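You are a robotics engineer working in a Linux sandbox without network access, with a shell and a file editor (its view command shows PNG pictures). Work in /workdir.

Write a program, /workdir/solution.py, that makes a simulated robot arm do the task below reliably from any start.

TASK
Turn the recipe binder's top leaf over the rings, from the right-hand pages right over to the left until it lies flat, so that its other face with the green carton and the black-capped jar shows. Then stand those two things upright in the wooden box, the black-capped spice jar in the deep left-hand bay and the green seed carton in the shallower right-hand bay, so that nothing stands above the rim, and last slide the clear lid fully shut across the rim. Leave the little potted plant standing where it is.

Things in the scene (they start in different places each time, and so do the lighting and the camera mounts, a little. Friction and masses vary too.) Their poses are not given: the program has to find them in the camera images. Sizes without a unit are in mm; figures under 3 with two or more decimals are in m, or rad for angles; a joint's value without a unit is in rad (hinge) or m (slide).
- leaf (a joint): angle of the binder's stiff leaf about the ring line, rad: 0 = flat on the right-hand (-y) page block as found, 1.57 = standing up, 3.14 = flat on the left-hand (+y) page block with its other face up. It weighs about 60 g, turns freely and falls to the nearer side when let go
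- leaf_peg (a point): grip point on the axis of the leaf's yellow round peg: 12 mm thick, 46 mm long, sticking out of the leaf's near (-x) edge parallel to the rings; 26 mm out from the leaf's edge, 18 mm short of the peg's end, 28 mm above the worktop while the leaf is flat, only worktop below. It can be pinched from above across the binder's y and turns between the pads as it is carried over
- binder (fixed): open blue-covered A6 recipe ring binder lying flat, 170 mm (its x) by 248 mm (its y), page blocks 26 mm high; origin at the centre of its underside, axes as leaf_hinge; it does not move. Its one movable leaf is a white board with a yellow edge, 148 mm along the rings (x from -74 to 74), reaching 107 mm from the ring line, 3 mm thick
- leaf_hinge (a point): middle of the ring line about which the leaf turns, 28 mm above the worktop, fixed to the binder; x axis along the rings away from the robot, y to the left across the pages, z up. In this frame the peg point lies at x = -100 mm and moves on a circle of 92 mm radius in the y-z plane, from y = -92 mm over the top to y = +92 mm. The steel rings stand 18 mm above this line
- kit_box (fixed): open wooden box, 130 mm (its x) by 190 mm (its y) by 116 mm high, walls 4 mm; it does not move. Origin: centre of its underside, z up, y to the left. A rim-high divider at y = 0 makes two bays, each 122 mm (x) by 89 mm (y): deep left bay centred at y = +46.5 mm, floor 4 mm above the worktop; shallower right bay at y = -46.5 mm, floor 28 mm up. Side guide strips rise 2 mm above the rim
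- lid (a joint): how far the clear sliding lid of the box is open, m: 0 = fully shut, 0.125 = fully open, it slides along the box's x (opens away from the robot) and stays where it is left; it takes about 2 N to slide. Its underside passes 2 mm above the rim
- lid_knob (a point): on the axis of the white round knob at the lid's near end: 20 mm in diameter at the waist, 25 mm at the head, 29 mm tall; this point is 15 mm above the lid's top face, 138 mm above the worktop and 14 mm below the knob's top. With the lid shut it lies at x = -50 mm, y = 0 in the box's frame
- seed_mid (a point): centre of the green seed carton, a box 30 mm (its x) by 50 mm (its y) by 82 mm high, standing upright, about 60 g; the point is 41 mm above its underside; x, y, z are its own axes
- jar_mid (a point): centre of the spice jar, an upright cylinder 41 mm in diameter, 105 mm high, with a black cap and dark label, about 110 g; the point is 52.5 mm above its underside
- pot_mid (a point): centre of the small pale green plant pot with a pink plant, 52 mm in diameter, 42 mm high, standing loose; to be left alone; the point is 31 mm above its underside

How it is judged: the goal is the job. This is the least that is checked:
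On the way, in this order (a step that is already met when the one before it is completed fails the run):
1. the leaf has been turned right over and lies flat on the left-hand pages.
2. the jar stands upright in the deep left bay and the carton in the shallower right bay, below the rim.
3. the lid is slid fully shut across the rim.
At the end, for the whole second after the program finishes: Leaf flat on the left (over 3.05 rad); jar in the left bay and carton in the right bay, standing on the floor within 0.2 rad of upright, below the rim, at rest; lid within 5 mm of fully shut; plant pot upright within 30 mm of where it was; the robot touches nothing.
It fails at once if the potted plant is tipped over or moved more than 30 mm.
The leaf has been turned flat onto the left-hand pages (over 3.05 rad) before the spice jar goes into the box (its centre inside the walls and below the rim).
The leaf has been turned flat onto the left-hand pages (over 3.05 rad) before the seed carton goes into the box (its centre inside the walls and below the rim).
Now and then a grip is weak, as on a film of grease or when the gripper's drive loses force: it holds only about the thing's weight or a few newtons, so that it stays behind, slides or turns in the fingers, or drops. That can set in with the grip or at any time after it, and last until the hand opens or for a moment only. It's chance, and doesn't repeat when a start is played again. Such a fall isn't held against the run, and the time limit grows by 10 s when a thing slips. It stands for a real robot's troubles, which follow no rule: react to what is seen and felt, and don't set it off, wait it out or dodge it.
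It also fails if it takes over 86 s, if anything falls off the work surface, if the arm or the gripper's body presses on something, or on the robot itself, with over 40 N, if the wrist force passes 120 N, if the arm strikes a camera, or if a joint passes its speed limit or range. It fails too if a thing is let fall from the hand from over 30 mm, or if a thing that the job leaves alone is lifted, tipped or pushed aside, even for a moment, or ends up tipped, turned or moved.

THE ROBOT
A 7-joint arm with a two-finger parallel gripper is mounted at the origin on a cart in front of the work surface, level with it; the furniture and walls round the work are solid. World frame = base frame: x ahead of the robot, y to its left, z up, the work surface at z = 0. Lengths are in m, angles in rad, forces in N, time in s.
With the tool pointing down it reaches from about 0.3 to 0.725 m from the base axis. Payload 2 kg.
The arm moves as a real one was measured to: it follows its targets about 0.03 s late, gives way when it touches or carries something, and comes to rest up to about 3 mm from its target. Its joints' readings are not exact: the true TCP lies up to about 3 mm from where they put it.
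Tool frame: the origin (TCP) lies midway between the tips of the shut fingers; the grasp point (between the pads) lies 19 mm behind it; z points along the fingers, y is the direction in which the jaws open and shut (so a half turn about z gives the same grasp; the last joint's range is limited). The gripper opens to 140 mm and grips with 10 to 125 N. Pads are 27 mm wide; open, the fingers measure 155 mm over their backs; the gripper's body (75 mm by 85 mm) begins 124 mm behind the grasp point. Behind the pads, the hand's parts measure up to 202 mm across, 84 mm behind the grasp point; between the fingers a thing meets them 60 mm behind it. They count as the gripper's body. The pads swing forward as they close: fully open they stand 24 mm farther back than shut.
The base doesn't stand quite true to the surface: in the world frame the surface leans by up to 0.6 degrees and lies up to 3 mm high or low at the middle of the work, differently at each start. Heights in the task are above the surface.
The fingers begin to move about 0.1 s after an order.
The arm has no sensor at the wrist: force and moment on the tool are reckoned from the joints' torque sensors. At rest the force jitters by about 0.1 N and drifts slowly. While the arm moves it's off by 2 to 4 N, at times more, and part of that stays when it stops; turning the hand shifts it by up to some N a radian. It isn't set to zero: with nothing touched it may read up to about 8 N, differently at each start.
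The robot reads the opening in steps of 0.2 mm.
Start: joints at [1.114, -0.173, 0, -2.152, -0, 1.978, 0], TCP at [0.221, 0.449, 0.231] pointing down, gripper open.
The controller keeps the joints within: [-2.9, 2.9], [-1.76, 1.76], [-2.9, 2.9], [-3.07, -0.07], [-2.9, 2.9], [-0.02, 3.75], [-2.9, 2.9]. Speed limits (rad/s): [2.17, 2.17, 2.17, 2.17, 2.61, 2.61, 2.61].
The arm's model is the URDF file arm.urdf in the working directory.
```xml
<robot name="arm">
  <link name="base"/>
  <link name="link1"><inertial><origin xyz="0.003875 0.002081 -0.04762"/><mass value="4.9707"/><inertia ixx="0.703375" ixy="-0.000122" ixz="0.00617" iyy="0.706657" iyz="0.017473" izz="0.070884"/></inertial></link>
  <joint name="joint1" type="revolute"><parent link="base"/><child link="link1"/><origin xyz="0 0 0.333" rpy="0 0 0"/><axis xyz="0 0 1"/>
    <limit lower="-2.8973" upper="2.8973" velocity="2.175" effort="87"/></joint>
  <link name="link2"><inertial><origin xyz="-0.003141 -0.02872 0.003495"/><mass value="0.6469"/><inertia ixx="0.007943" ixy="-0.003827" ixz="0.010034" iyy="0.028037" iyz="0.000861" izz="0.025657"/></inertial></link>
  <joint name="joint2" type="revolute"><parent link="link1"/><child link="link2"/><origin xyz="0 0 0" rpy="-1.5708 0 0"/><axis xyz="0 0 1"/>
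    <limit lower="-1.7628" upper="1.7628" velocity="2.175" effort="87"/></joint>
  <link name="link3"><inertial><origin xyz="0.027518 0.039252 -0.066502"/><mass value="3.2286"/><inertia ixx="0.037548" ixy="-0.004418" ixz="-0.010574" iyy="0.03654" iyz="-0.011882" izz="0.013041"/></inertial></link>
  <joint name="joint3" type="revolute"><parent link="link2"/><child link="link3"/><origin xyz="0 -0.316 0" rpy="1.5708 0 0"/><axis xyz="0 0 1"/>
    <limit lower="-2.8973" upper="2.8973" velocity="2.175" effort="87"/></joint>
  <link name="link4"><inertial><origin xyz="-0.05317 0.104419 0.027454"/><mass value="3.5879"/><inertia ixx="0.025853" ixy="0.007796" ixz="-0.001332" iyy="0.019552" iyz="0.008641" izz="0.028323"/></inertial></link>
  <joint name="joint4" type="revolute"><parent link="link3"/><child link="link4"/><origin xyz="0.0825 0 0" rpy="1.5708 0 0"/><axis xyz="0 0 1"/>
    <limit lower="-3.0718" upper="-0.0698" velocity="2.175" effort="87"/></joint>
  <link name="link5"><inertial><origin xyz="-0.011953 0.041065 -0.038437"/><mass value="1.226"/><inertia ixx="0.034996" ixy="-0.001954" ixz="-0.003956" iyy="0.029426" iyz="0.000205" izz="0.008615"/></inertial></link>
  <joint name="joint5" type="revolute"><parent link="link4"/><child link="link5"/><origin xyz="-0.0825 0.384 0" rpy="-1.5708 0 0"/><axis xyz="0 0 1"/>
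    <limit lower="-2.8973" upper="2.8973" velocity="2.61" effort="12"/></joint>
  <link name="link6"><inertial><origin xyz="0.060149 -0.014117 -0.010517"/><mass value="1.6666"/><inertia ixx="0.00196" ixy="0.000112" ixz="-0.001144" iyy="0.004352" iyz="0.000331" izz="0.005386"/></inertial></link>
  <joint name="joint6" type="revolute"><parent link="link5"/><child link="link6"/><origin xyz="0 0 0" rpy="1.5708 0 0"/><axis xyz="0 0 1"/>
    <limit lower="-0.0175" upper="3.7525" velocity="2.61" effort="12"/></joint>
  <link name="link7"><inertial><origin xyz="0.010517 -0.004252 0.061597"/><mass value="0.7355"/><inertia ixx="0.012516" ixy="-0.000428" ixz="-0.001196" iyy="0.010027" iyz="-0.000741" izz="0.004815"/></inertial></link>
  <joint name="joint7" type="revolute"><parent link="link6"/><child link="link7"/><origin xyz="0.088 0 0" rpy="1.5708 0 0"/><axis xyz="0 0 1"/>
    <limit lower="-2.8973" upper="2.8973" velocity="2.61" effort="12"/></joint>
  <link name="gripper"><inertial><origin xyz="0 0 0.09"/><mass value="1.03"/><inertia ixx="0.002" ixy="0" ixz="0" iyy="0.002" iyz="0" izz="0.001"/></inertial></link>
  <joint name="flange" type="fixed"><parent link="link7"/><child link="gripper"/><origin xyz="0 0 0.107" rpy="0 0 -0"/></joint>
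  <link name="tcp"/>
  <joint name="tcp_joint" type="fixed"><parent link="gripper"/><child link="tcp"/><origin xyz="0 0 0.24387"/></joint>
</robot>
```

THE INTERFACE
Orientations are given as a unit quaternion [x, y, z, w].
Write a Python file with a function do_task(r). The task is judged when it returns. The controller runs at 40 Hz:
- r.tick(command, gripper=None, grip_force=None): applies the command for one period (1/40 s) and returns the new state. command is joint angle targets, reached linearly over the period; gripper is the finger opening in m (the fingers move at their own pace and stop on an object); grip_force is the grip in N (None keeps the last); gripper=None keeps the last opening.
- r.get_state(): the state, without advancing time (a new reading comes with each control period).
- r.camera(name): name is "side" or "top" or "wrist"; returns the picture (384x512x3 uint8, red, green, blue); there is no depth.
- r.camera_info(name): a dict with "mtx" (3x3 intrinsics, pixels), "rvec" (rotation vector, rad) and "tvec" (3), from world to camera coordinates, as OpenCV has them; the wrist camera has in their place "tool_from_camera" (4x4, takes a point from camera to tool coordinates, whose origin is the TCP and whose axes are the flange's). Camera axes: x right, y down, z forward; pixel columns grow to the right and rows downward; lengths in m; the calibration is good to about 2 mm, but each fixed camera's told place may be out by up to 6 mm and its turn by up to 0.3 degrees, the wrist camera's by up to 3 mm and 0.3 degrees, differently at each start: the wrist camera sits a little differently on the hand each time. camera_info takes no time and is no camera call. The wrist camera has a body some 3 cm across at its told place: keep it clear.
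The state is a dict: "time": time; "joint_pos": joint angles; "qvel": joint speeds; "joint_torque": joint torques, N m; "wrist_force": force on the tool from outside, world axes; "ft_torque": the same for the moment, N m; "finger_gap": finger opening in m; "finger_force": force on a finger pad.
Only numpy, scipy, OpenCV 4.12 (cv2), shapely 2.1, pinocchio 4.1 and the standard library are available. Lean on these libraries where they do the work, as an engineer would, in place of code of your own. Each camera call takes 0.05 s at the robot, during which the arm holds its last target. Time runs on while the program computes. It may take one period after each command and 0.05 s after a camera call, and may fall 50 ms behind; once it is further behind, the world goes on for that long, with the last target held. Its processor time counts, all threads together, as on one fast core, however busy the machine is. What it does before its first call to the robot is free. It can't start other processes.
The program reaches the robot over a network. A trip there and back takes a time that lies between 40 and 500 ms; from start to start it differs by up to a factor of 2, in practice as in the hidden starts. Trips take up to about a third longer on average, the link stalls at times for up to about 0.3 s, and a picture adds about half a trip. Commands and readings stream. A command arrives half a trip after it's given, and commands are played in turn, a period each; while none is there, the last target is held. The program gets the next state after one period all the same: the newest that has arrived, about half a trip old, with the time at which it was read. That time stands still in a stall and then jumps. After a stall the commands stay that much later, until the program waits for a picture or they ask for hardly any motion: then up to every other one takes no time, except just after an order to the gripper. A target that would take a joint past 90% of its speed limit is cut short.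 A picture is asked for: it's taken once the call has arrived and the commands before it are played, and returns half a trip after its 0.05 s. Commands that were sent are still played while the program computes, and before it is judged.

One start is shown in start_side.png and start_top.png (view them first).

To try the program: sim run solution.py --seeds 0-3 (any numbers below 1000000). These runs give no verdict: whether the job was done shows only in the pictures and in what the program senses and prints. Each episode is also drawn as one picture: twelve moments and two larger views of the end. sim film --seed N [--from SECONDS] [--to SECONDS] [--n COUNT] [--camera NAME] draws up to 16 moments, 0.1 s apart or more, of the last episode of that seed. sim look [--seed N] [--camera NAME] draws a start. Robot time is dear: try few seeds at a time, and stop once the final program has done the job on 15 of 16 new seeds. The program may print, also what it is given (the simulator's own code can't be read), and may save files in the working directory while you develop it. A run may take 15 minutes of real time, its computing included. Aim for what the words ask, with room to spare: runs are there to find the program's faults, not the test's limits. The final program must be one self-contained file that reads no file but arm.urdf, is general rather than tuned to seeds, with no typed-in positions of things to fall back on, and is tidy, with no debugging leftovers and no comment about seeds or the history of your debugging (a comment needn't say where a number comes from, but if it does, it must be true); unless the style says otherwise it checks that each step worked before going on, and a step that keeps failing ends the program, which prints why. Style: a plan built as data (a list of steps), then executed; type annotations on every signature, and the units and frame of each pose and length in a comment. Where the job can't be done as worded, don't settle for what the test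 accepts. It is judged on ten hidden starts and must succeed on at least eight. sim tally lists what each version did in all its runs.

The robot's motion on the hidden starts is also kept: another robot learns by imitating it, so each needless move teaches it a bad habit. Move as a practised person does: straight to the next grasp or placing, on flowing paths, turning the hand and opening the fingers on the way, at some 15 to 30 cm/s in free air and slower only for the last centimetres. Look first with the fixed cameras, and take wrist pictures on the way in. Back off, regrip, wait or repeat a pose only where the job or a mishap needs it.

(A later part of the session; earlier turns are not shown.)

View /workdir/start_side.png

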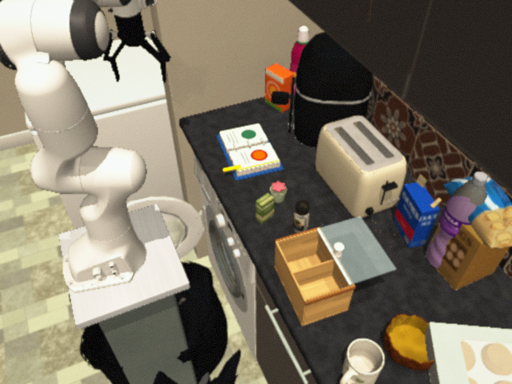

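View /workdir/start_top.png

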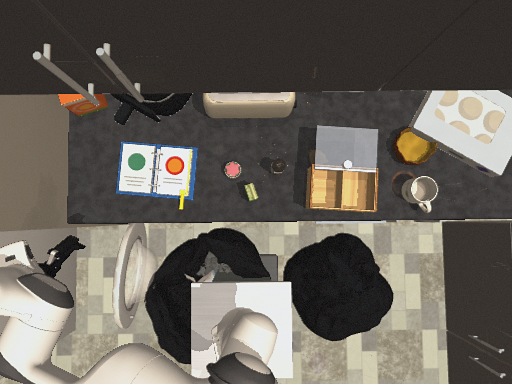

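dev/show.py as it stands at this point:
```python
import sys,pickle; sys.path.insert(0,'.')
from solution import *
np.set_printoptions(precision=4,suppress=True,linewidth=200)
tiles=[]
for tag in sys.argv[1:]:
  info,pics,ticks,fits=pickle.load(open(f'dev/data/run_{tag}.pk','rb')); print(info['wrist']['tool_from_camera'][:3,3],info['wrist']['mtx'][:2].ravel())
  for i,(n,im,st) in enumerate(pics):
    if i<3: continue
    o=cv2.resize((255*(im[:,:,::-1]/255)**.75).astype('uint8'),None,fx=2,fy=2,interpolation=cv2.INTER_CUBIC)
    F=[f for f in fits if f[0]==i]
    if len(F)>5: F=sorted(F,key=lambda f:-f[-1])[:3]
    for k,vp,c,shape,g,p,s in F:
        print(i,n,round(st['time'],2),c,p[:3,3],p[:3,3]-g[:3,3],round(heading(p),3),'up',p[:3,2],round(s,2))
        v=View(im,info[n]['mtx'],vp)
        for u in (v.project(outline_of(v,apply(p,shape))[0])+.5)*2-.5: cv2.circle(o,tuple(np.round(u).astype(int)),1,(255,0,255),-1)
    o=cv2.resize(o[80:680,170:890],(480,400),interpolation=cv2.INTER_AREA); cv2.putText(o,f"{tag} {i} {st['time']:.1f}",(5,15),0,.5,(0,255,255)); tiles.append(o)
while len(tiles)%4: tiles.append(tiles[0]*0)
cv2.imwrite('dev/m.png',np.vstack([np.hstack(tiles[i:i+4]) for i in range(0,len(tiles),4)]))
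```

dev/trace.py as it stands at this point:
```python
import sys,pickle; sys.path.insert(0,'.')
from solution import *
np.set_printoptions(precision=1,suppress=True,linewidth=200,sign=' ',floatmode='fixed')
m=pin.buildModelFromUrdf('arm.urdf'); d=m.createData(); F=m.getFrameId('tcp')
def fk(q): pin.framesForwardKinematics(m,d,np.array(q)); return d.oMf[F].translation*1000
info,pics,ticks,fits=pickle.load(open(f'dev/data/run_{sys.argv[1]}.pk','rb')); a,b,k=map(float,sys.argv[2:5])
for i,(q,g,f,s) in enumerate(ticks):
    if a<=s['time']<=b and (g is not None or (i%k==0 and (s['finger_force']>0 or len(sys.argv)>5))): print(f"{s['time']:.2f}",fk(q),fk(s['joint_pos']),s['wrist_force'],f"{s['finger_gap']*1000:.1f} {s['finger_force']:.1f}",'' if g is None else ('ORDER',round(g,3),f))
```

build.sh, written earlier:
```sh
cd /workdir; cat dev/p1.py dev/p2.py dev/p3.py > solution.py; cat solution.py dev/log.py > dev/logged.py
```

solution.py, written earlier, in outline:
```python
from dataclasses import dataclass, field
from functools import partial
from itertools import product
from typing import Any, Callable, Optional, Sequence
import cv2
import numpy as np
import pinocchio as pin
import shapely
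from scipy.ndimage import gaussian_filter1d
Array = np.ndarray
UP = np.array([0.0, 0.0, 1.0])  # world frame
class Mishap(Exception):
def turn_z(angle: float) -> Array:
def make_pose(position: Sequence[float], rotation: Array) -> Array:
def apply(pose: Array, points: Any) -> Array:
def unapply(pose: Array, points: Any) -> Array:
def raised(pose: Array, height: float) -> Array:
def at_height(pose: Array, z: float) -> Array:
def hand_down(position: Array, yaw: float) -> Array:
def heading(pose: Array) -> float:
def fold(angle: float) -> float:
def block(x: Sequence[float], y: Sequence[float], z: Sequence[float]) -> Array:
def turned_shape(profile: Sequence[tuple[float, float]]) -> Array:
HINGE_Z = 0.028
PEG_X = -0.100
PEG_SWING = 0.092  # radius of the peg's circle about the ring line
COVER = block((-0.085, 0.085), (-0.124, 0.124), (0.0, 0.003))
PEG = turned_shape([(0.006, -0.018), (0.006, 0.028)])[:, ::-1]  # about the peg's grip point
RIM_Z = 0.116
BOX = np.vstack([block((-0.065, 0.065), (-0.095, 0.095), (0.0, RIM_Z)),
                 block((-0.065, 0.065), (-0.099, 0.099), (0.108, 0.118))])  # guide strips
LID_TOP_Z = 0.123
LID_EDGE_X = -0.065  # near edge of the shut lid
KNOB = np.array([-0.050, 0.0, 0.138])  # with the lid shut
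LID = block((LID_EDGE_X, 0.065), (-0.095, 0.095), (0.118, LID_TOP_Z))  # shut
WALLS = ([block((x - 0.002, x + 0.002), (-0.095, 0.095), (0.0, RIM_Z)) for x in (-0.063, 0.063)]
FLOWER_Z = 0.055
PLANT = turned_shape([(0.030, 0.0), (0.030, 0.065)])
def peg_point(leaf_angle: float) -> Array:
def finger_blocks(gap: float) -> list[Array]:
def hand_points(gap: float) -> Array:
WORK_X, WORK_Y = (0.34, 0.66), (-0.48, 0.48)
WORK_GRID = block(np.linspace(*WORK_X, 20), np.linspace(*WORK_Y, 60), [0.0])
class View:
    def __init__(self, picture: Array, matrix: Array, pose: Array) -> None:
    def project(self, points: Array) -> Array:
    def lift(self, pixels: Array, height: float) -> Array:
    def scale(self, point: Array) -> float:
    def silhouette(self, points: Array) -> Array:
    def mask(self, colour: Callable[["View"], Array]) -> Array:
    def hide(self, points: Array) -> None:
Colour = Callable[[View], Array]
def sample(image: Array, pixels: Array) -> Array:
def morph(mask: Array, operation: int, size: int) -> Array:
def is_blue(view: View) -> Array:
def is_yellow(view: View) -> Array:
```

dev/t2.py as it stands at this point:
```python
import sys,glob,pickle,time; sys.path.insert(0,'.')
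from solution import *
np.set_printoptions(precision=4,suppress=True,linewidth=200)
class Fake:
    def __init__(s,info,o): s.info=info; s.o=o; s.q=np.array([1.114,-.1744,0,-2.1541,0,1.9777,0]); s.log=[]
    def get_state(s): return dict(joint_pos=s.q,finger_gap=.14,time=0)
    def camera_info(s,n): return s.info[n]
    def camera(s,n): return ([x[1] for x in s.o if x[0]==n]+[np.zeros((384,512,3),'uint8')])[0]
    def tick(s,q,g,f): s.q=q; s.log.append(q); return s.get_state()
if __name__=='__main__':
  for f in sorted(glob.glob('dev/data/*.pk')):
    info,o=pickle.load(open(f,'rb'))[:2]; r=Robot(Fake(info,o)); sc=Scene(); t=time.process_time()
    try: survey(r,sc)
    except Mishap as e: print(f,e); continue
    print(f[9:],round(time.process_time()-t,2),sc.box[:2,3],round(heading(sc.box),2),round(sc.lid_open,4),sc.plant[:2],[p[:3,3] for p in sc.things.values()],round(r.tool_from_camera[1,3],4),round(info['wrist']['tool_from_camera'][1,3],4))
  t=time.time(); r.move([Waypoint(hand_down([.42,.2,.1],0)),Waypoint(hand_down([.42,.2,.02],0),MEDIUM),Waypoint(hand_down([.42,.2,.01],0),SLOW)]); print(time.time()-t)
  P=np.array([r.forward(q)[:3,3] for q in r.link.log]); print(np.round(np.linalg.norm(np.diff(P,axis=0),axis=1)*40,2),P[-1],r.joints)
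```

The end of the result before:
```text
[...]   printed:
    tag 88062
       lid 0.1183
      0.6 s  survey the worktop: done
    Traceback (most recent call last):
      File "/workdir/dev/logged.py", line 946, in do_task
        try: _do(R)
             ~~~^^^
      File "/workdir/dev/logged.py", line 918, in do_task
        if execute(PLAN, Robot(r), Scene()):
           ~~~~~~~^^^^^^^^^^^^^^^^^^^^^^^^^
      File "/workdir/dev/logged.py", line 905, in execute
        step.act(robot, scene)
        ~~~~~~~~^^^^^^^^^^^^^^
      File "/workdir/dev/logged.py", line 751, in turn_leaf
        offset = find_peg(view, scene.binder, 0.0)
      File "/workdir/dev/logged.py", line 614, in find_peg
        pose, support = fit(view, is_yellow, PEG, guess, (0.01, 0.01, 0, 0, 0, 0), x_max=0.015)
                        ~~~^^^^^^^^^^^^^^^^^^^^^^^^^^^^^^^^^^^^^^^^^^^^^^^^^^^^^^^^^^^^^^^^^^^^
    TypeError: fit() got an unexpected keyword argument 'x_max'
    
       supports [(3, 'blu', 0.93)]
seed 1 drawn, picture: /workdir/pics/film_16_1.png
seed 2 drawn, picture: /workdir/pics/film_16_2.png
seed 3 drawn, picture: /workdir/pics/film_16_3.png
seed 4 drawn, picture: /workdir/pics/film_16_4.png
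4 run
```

```bash
cd /workdir; sed -i 's/guess,\*a)/guess,*a,**k)/' dev/log.py; sed -i 's/sc.plant\[:2\]/sc.plant[:2,3]/; /r.move(\[Way/d; /P=np.array/d' dev/t2.py; sh dev/build.sh; python3 dev/t2.py | grep ^run | awk '{print $1,$(NF-1),$NF}'; sim run dev/logged.py --seeds 1-2 | grep -v -e printed
```

```text
run_10926.pk 0.0033 0.0032
run_11819.pk 0.0025 0.0032
run_1604.pk 0.0032 0.0032
run_16866.pk 0.003 0.0032
run_88062.pk 0.0028 0.0032
run_94576.pk 0.0032 0.0032
seed 1: ran (26.53 s, 0.38 s of it while the program computed)
  peaks (forces smoothed over 0.04 s; joint_speed as a share of its limit): {'wrist_N': 13.24, 'joint_speed': 0.36}
    tag 1604
       lid 0.1151
      0.5 s  survey the worktop: done
      6.7 s  turn the leaf: done
     14.4 s  stow the jar: done
     21.9 s  stow the carton: done
       lid 0.1163
     23.3 s  shut the lid: the jar is not where it should be
     24.0 s  stow the jar: the jar is not to be seen at rest on the worktop or in a bay
     24.5 s  stow the jar: the jar is not to be seen at rest on the worktop or in a bay
     25.0 s  stow the jar: the jar is not to be seen at rest on the worktop or in a bay
    Giving up after 4 tries to stow the jar: the jar is not to be seen at rest on the worktop or in a bay.
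       supports [(3, 'blu', 0.94), (3, 'yel', 1.0), (4, 'yel', 1.0), (5, 'jar', 0.98), (6, 'woo', 0.69), (7, 'jar', 0.8), (8, 'car', 1.0), (9, 'woo', 1.0), (10, 'car', 0.6), (11, 'jar', 0.0)]
seed 2: ran (26.57 s)
  peaks (forces smoothed over 0.04 s; joint_speed as a share of its limit): {'wrist_N': 13.29, 'joint_speed': 0.35}
    tag 16866
       lid 0.1112
      0.4 s  survey the worktop: done
      6.5 s  turn the leaf: done
     13.7 s  stow the jar: done
     20.4 s  stow the carton: done
       lid 0.1107
       lid -0.0025
     25.2 s  shut the lid: done
    The job is done.
       supports [(3, 'blu', 0.93), (3, 'yel', 1.0), (4, 'yel', 1.0), (5, 'jar', 0.94), (6, 'woo', 1.0), (7, 'jar', 0.82), (8, 'car', 0.94), (9, 'woo', 1.0), (10, 'car', 0.77), (11, 'jar', 0.88), (11, 'car', 0.57)]
seed 1 drawn, picture: /workdir/pics/film_18_1.png
seed 2 drawn, picture: /workdir/pics/film_18_2.png
2 run
```

```bash
cd /workdir; python3 dev/show.py 1604 | head -16;  python3 dev/trace.py 16866 23.5 25 3; cat > dev/masks.py <<'E'
import sys,pickle; sys.path.insert(0,'.')
from solution import *
np.set_printoptions(precision=2,suppress=True,linewidth=200)
tiles=[]
for a in sys.argv[1:]:
  tag,i=a.split(':'); i=int(i)
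  info,pics,ticks,fits=pickle.load(open(f'dev/data/run_{tag}.pk','rb')); n,im,st=pics[i]
  v=View(im,info[n]['mtx'],[f for f in fits if f[0]==i][0][1])
  tiles.append(np.vstack([im[:300,:,::-1],np.dstack([is_jar(v),is_carton(v),is_wood(v)])[:300].astype('uint8')*255]))
cv2.imwrite('dev/m2.png',np.hstack(tiles))
E
python3 dev/masks.py 1604:6 1604:10 1604:11 16866:11
```

View /workdir/dev/m2.png

```text
[-0.0684  0.0032 -0.2239] [308.5583   0.     255.1338   0.     308.5583 192.7354]
3 wrist 2.54 is_blue [ 0.5203  0.3029 -0.0002] [ 0.0069 -0.0096 -0.0002] 0.17 up [0. 0. 1.] 0.94
3 wrist 2.54 is_yellow [0.4373 0.1953 0.0278] [ 0.0003  0.0006 -0.    ] 0.17 up [0. 0. 1.] 1.0
4 wrist 6.69 is_yellow [0.4057 0.3746 0.0278] [-0.0004 -0.0021 -0.    ] 0.17 up [0. 0. 1.] 1.0
5 wrist 9.07 is_jar [0.5045 0.018  0.0525] [ 0.0046 -0.0094  0.    ] 1.631 up [ 0. -0.  1.] 0.98
6 wrist 12.59 is_wood [ 0.4229 -0.3319 -0.0013] [ 0.0037 -0.0031 -0.0013] -0.03 up [ 0. -0.  1.] 0.69
7 wrist 14.42 is_jar [ 0.4201 -0.2887  0.0552] [ 0.0029 -0.0038  0.    ] 1.752 up [0.0042 0.001  1.    ] 0.8
8 wrist 16.42 is_carton [ 0.4213 -0.0344  0.041 ] [ 0.0038 -0.0105 -0.    ] 1.434 up [ 0. -0.  1.] 1.0
9 wrist 20.19 is_wood [ 0.4234 -0.3321 -0.0013] [ 0.0005 -0.0002 -0.    ] -0.035 up [ 0. -0.  1.] 1.0
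10 wrist 21.92 is_carton [ 0.4162 -0.3828  0.0677] [ 0.0012 -0.0051 -0.    ] 1.573 up [ 0.0037 -0.001   1.    ] 0.6
11 wrist 23.27 is_jar [ 0.4201 -0.2887  0.0552] [0. 0. 0.] 1.752 up [0.0042 0.001  1.    ] 0.0
12 wrist 24.01 is_jar [ 0.5169 -0.2977  0.0193] [-0.0008  0.0007 -0.    ] -2.015 up [ 0.025   0.9997 -0.    ] 0.56
12 wrist 24.01 is_jar [ 0.5169 -0.2975  0.0193] [-0.0008  0.0009 -0.    ] -1.612 up [ 0.0226  0.9997 -0.    ] 0.55
12 wrist 24.01 is_jar [ 0.5169 -0.2976  0.0193] [-0. -0. -0.] -1.616 up [ 0.0225  0.9997 -0.    ] 0.55
13 wrist 24.5 is_jar [ 0.517  -0.2987  0.0193] [-0.0014  0.001  -0.    ] -1.769 up [ 0.0252  0.9997 -0.    ] 0.53
13 wrist 24.5 is_jar [ 0.517  -0.2987  0.0193] [-0.0014  0.001  -0.    ] -1.621 up [ 0.0217  0.9998 -0.    ] 0.52
23.50 [ 399.5 -303.4  130.4] [ 414.7 -308.0  130.1] [-0.0 -5.6 -4.6] 23.3 19.2 
23.57 [ 392.0 -302.2  130.4] [ 403.5 -306.4  130.0] [-0.0 -6.0 -6.3] 23.3 19.2 
23.65 [ 388.1 -301.7  130.4] [ 393.6 -305.0  130.0] [-0.3 -6.6 -7.0] 23.3 19.2 
23.73 [ 385.1 -301.2  130.4] [ 387.7 -304.2  130.0] [-1.3 -7.8 -6.6] 23.3 19.2 
23.80 [ 382.1 -300.8  130.4] [ 385.7 -303.9  130.0] [-0.9 -7.7 -4.3] 23.3 19.3 
23.88 [ 379.1 -300.4  130.4] [ 384.5 -303.8  130.0] [ 1.2 -7.3 -2.7] 23.3 19.3 
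23.95 [ 376.2 -299.9  130.4] [ 382.0 -303.4  129.9] [ 8.8 -5.8 -8.8] 23.3 19.0 
24.02 [ 373.9 -299.6  130.4] [ 382.1 -303.4  130.0] [  7.8  -6.0 -10.9] 23.3 18.8 
24.10 [ 372.9 -299.4  130.4] [ 382.0 -303.5  129.9] [ 9.9 -7.2 -9.6] 23.3 18.9 
24.18 [ 372.9 -299.4  130.4] [ 382.0 -303.5  129.9] [11.4 -6.8 -9.1] 23.3 18.9 ('ORDER', 0.05, None)
24.24 [ 372.9 -299.4  130.4] [ 382.0 -303.5  129.9] [11.7 -6.5 -8.4] 23.3 19.0 
24.32 [ 372.9 -299.4  130.4] [ 382.0 -303.5  129.9] [10.9 -6.6 -9.1] 24.3 8.8
```

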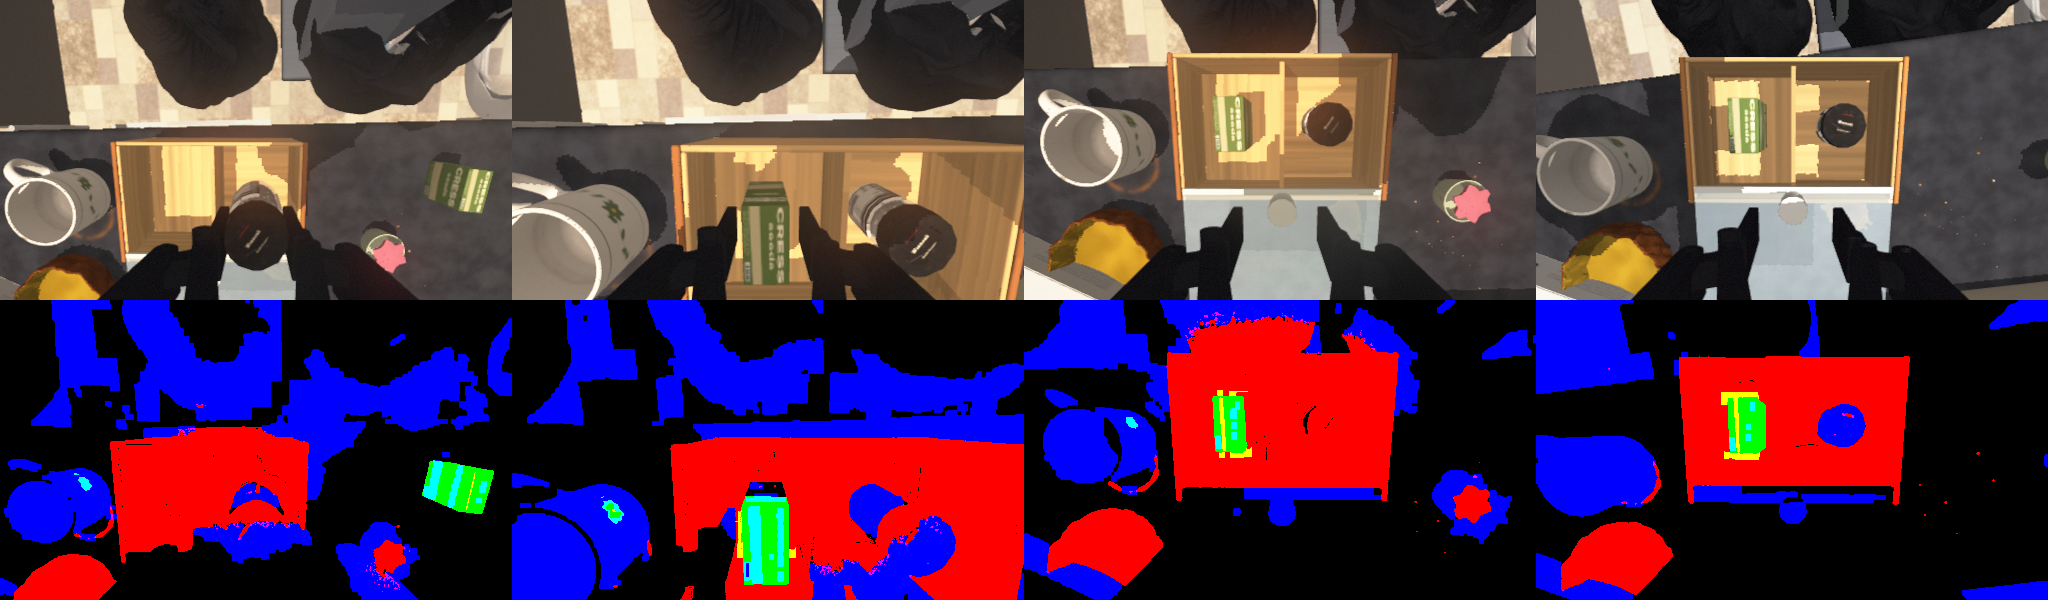

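```bash
cd /workdir; cat > dev/bloom.py <<'E'
import sys,pickle; sys.path.insert(0,'.')
from solution import *
np.set_printoptions(precision=2,suppress=True,linewidth=200)
for tag in ('1604','16866','10926','94576'):
  info,pics,ticks,fits=pickle.load(open(f'dev/data/run_{tag}.pk','rb'))
  res=[]
  M=[]
  for n,im,st in pics[2:12]:
    v=View(im,info[n]['mtx'],info[n]['tool_from_camera']); g=st['finger_gap']; tip=-.024*(g/.14)**2
    m=sum(v.silhouette(block((-.008,.008),(s*(g/2+.003),s*(g/2+.005)),(tip-.075,tip-.01))) for s in(-1,1))>0
    M.append(m&(v.value<70))
  for thr in (180,200,215,230,245):
    for sig in (8,12,16,22,30,40,55):
      X=[];Y=[]
      for (n,im,st),m in zip(pics[2:12],M):
        b=cv2.resize(cv2.GaussianBlur(cv2.resize(np.maximum(im.astype('f')-thr,0),None,fx=.25,fy=.25,interpolation=cv2.INTER_AREA),(0,0),sig/4),None,fx=4,fy=4)
        X.append(b[m]);Y.append(cv2.blur(im.astype('f'),(3,3))[m])
      X=np.vstack(X);Y=np.vstack(Y); x=X[:,0]-X[:,2]; y=Y[:,0]-Y[:,2]
      p=np.polyfit(x,y,1); res.append((np.std(y-np.polyval(p,x)),thr,sig,*p,np.std(y)))
  print(tag); print(np.array(sorted(res)[:4]))
  n,im,st=pics[11]; v=View(im,info[n]['mtx'],[f for f in fits if f[0]==11][0][1])
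  if tag in('1604','16866'):
   for u in list(range(160,345,10)): print(u,im[112,u],v.warm[112,u].round(2),v.green[112,u].round(2),end=' ; ')
   print(im[45,250],v.warm[45,250],v.green[45,250])
E
python3 dev/bloom.py
```

```text
1604
[[  5.16 180.    22.     1.79   1.26   6.44]
 [  5.19 180.    16.     2.03   1.9    6.44]
 [  5.46 180.    30.     1.36   1.09   6.44]
 [  5.53 245.    16.    22.56   2.71   6.44]]
160 [135  99  62] 0.65 -0.22 ; 170 [127  93  58] 0.64 -0.21 ; 180 [175 129  80] 0.66 -0.21 ; 190 [175 178 101] 0.45 0.08 ; 200 [242 225 160] 0.33 0.02 ; 210 [162 165  85] 0.49 0.09 ; 220 [109  89  51] 0.59 -0.07 ; 230 [201 146  89] 0.69 -0.23 ; 240 [239 186 112] 0.62 -0.15 ; 250 [254 230 144] 0.46 -0.01 ; 260 [229 169 102] 0.68 -0.2 ; 270 [202 143  88] 0.71 -0.25 ; 280 [254 233 146] 0.47 -0.02 ; 290 [104  70  50] 0.61 -0.3 ; 300 [92 59 39] 0.7 -0.35 ; 310 [87 56 38] 0.67 -0.32 ; 320 [78 52 36] 0.63 -0.29 ; 330 [180 132  82] 0.67 -0.22 ; 340 [124  90  57] 0.65 -0.23 ; [76 47 33] 0.67045236 -0.35788
16866
[[  0.79 200.    55.     0.11  -2.12   0.8 ]
 [  0.79 180.    55.     0.06  -2.08   0.8 ]
 [  0.79 215.    55.     0.13  -2.09   0.8 ]
 [  0.79 230.    55.     0.17  -2.05   0.8 ]]
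160 [98 75 50] 0.64 -0.23 ; 170 [102  78  52] 0.64 -0.22 ; 180 [150 113  74] 0.68 -0.24 ; 190 [177 133  87] 0.68 -0.23 ; 200 [249 239 190] 0.27 -0.01 ; 210 [245 243 199] 0.24 0.03 ; 220 [149 171  89] 0.51 0.17 ; 230 [132 105  70] 0.6 -0.18 ; 240 [160 120  79] 0.69 -0.24 ; 250 [169 127  82] 0.69 -0.24 ; 260 [224 172 111] 0.64 -0.19 ; 270 [181 135  90] 0.69 -0.25 ; 280 [182 137  91] 0.68 -0.24 ; 290 [53 49 44] 0.16 -0.04 ; 300 [56 50 47] 0.17 -0.07 ; 310 [65 60 55] 0.18 -0.06 ; 320 [57 52 49] 0.16 -0.07 ; 330 [181 138  89] 0.69 -0.24 ; 340 [96 74 47] 0.65 -0.22 ; [22 19 24] -0.056138825 -0.04083342
10926
[[  0.81 245.    55.    -0.09  -1.02   0.81]
 [  0.81 245.    40.    -0.08  -1.02   0.81]
 [  0.81 245.    30.    -0.1   -1.03   0.81]
 [  0.81 245.    22.    -0.12  -1.03   0.81]]
94576
[[  0.89 215.    55.     0.2   -3.16   0.94]
 [  0.89 200.    55.     0.13  -3.13   0.94]
 [  0.9  180.    55.     0.11  -3.16   0.94]
 [  0.9  215.    40.     0.16  -3.11   0.94]]
```

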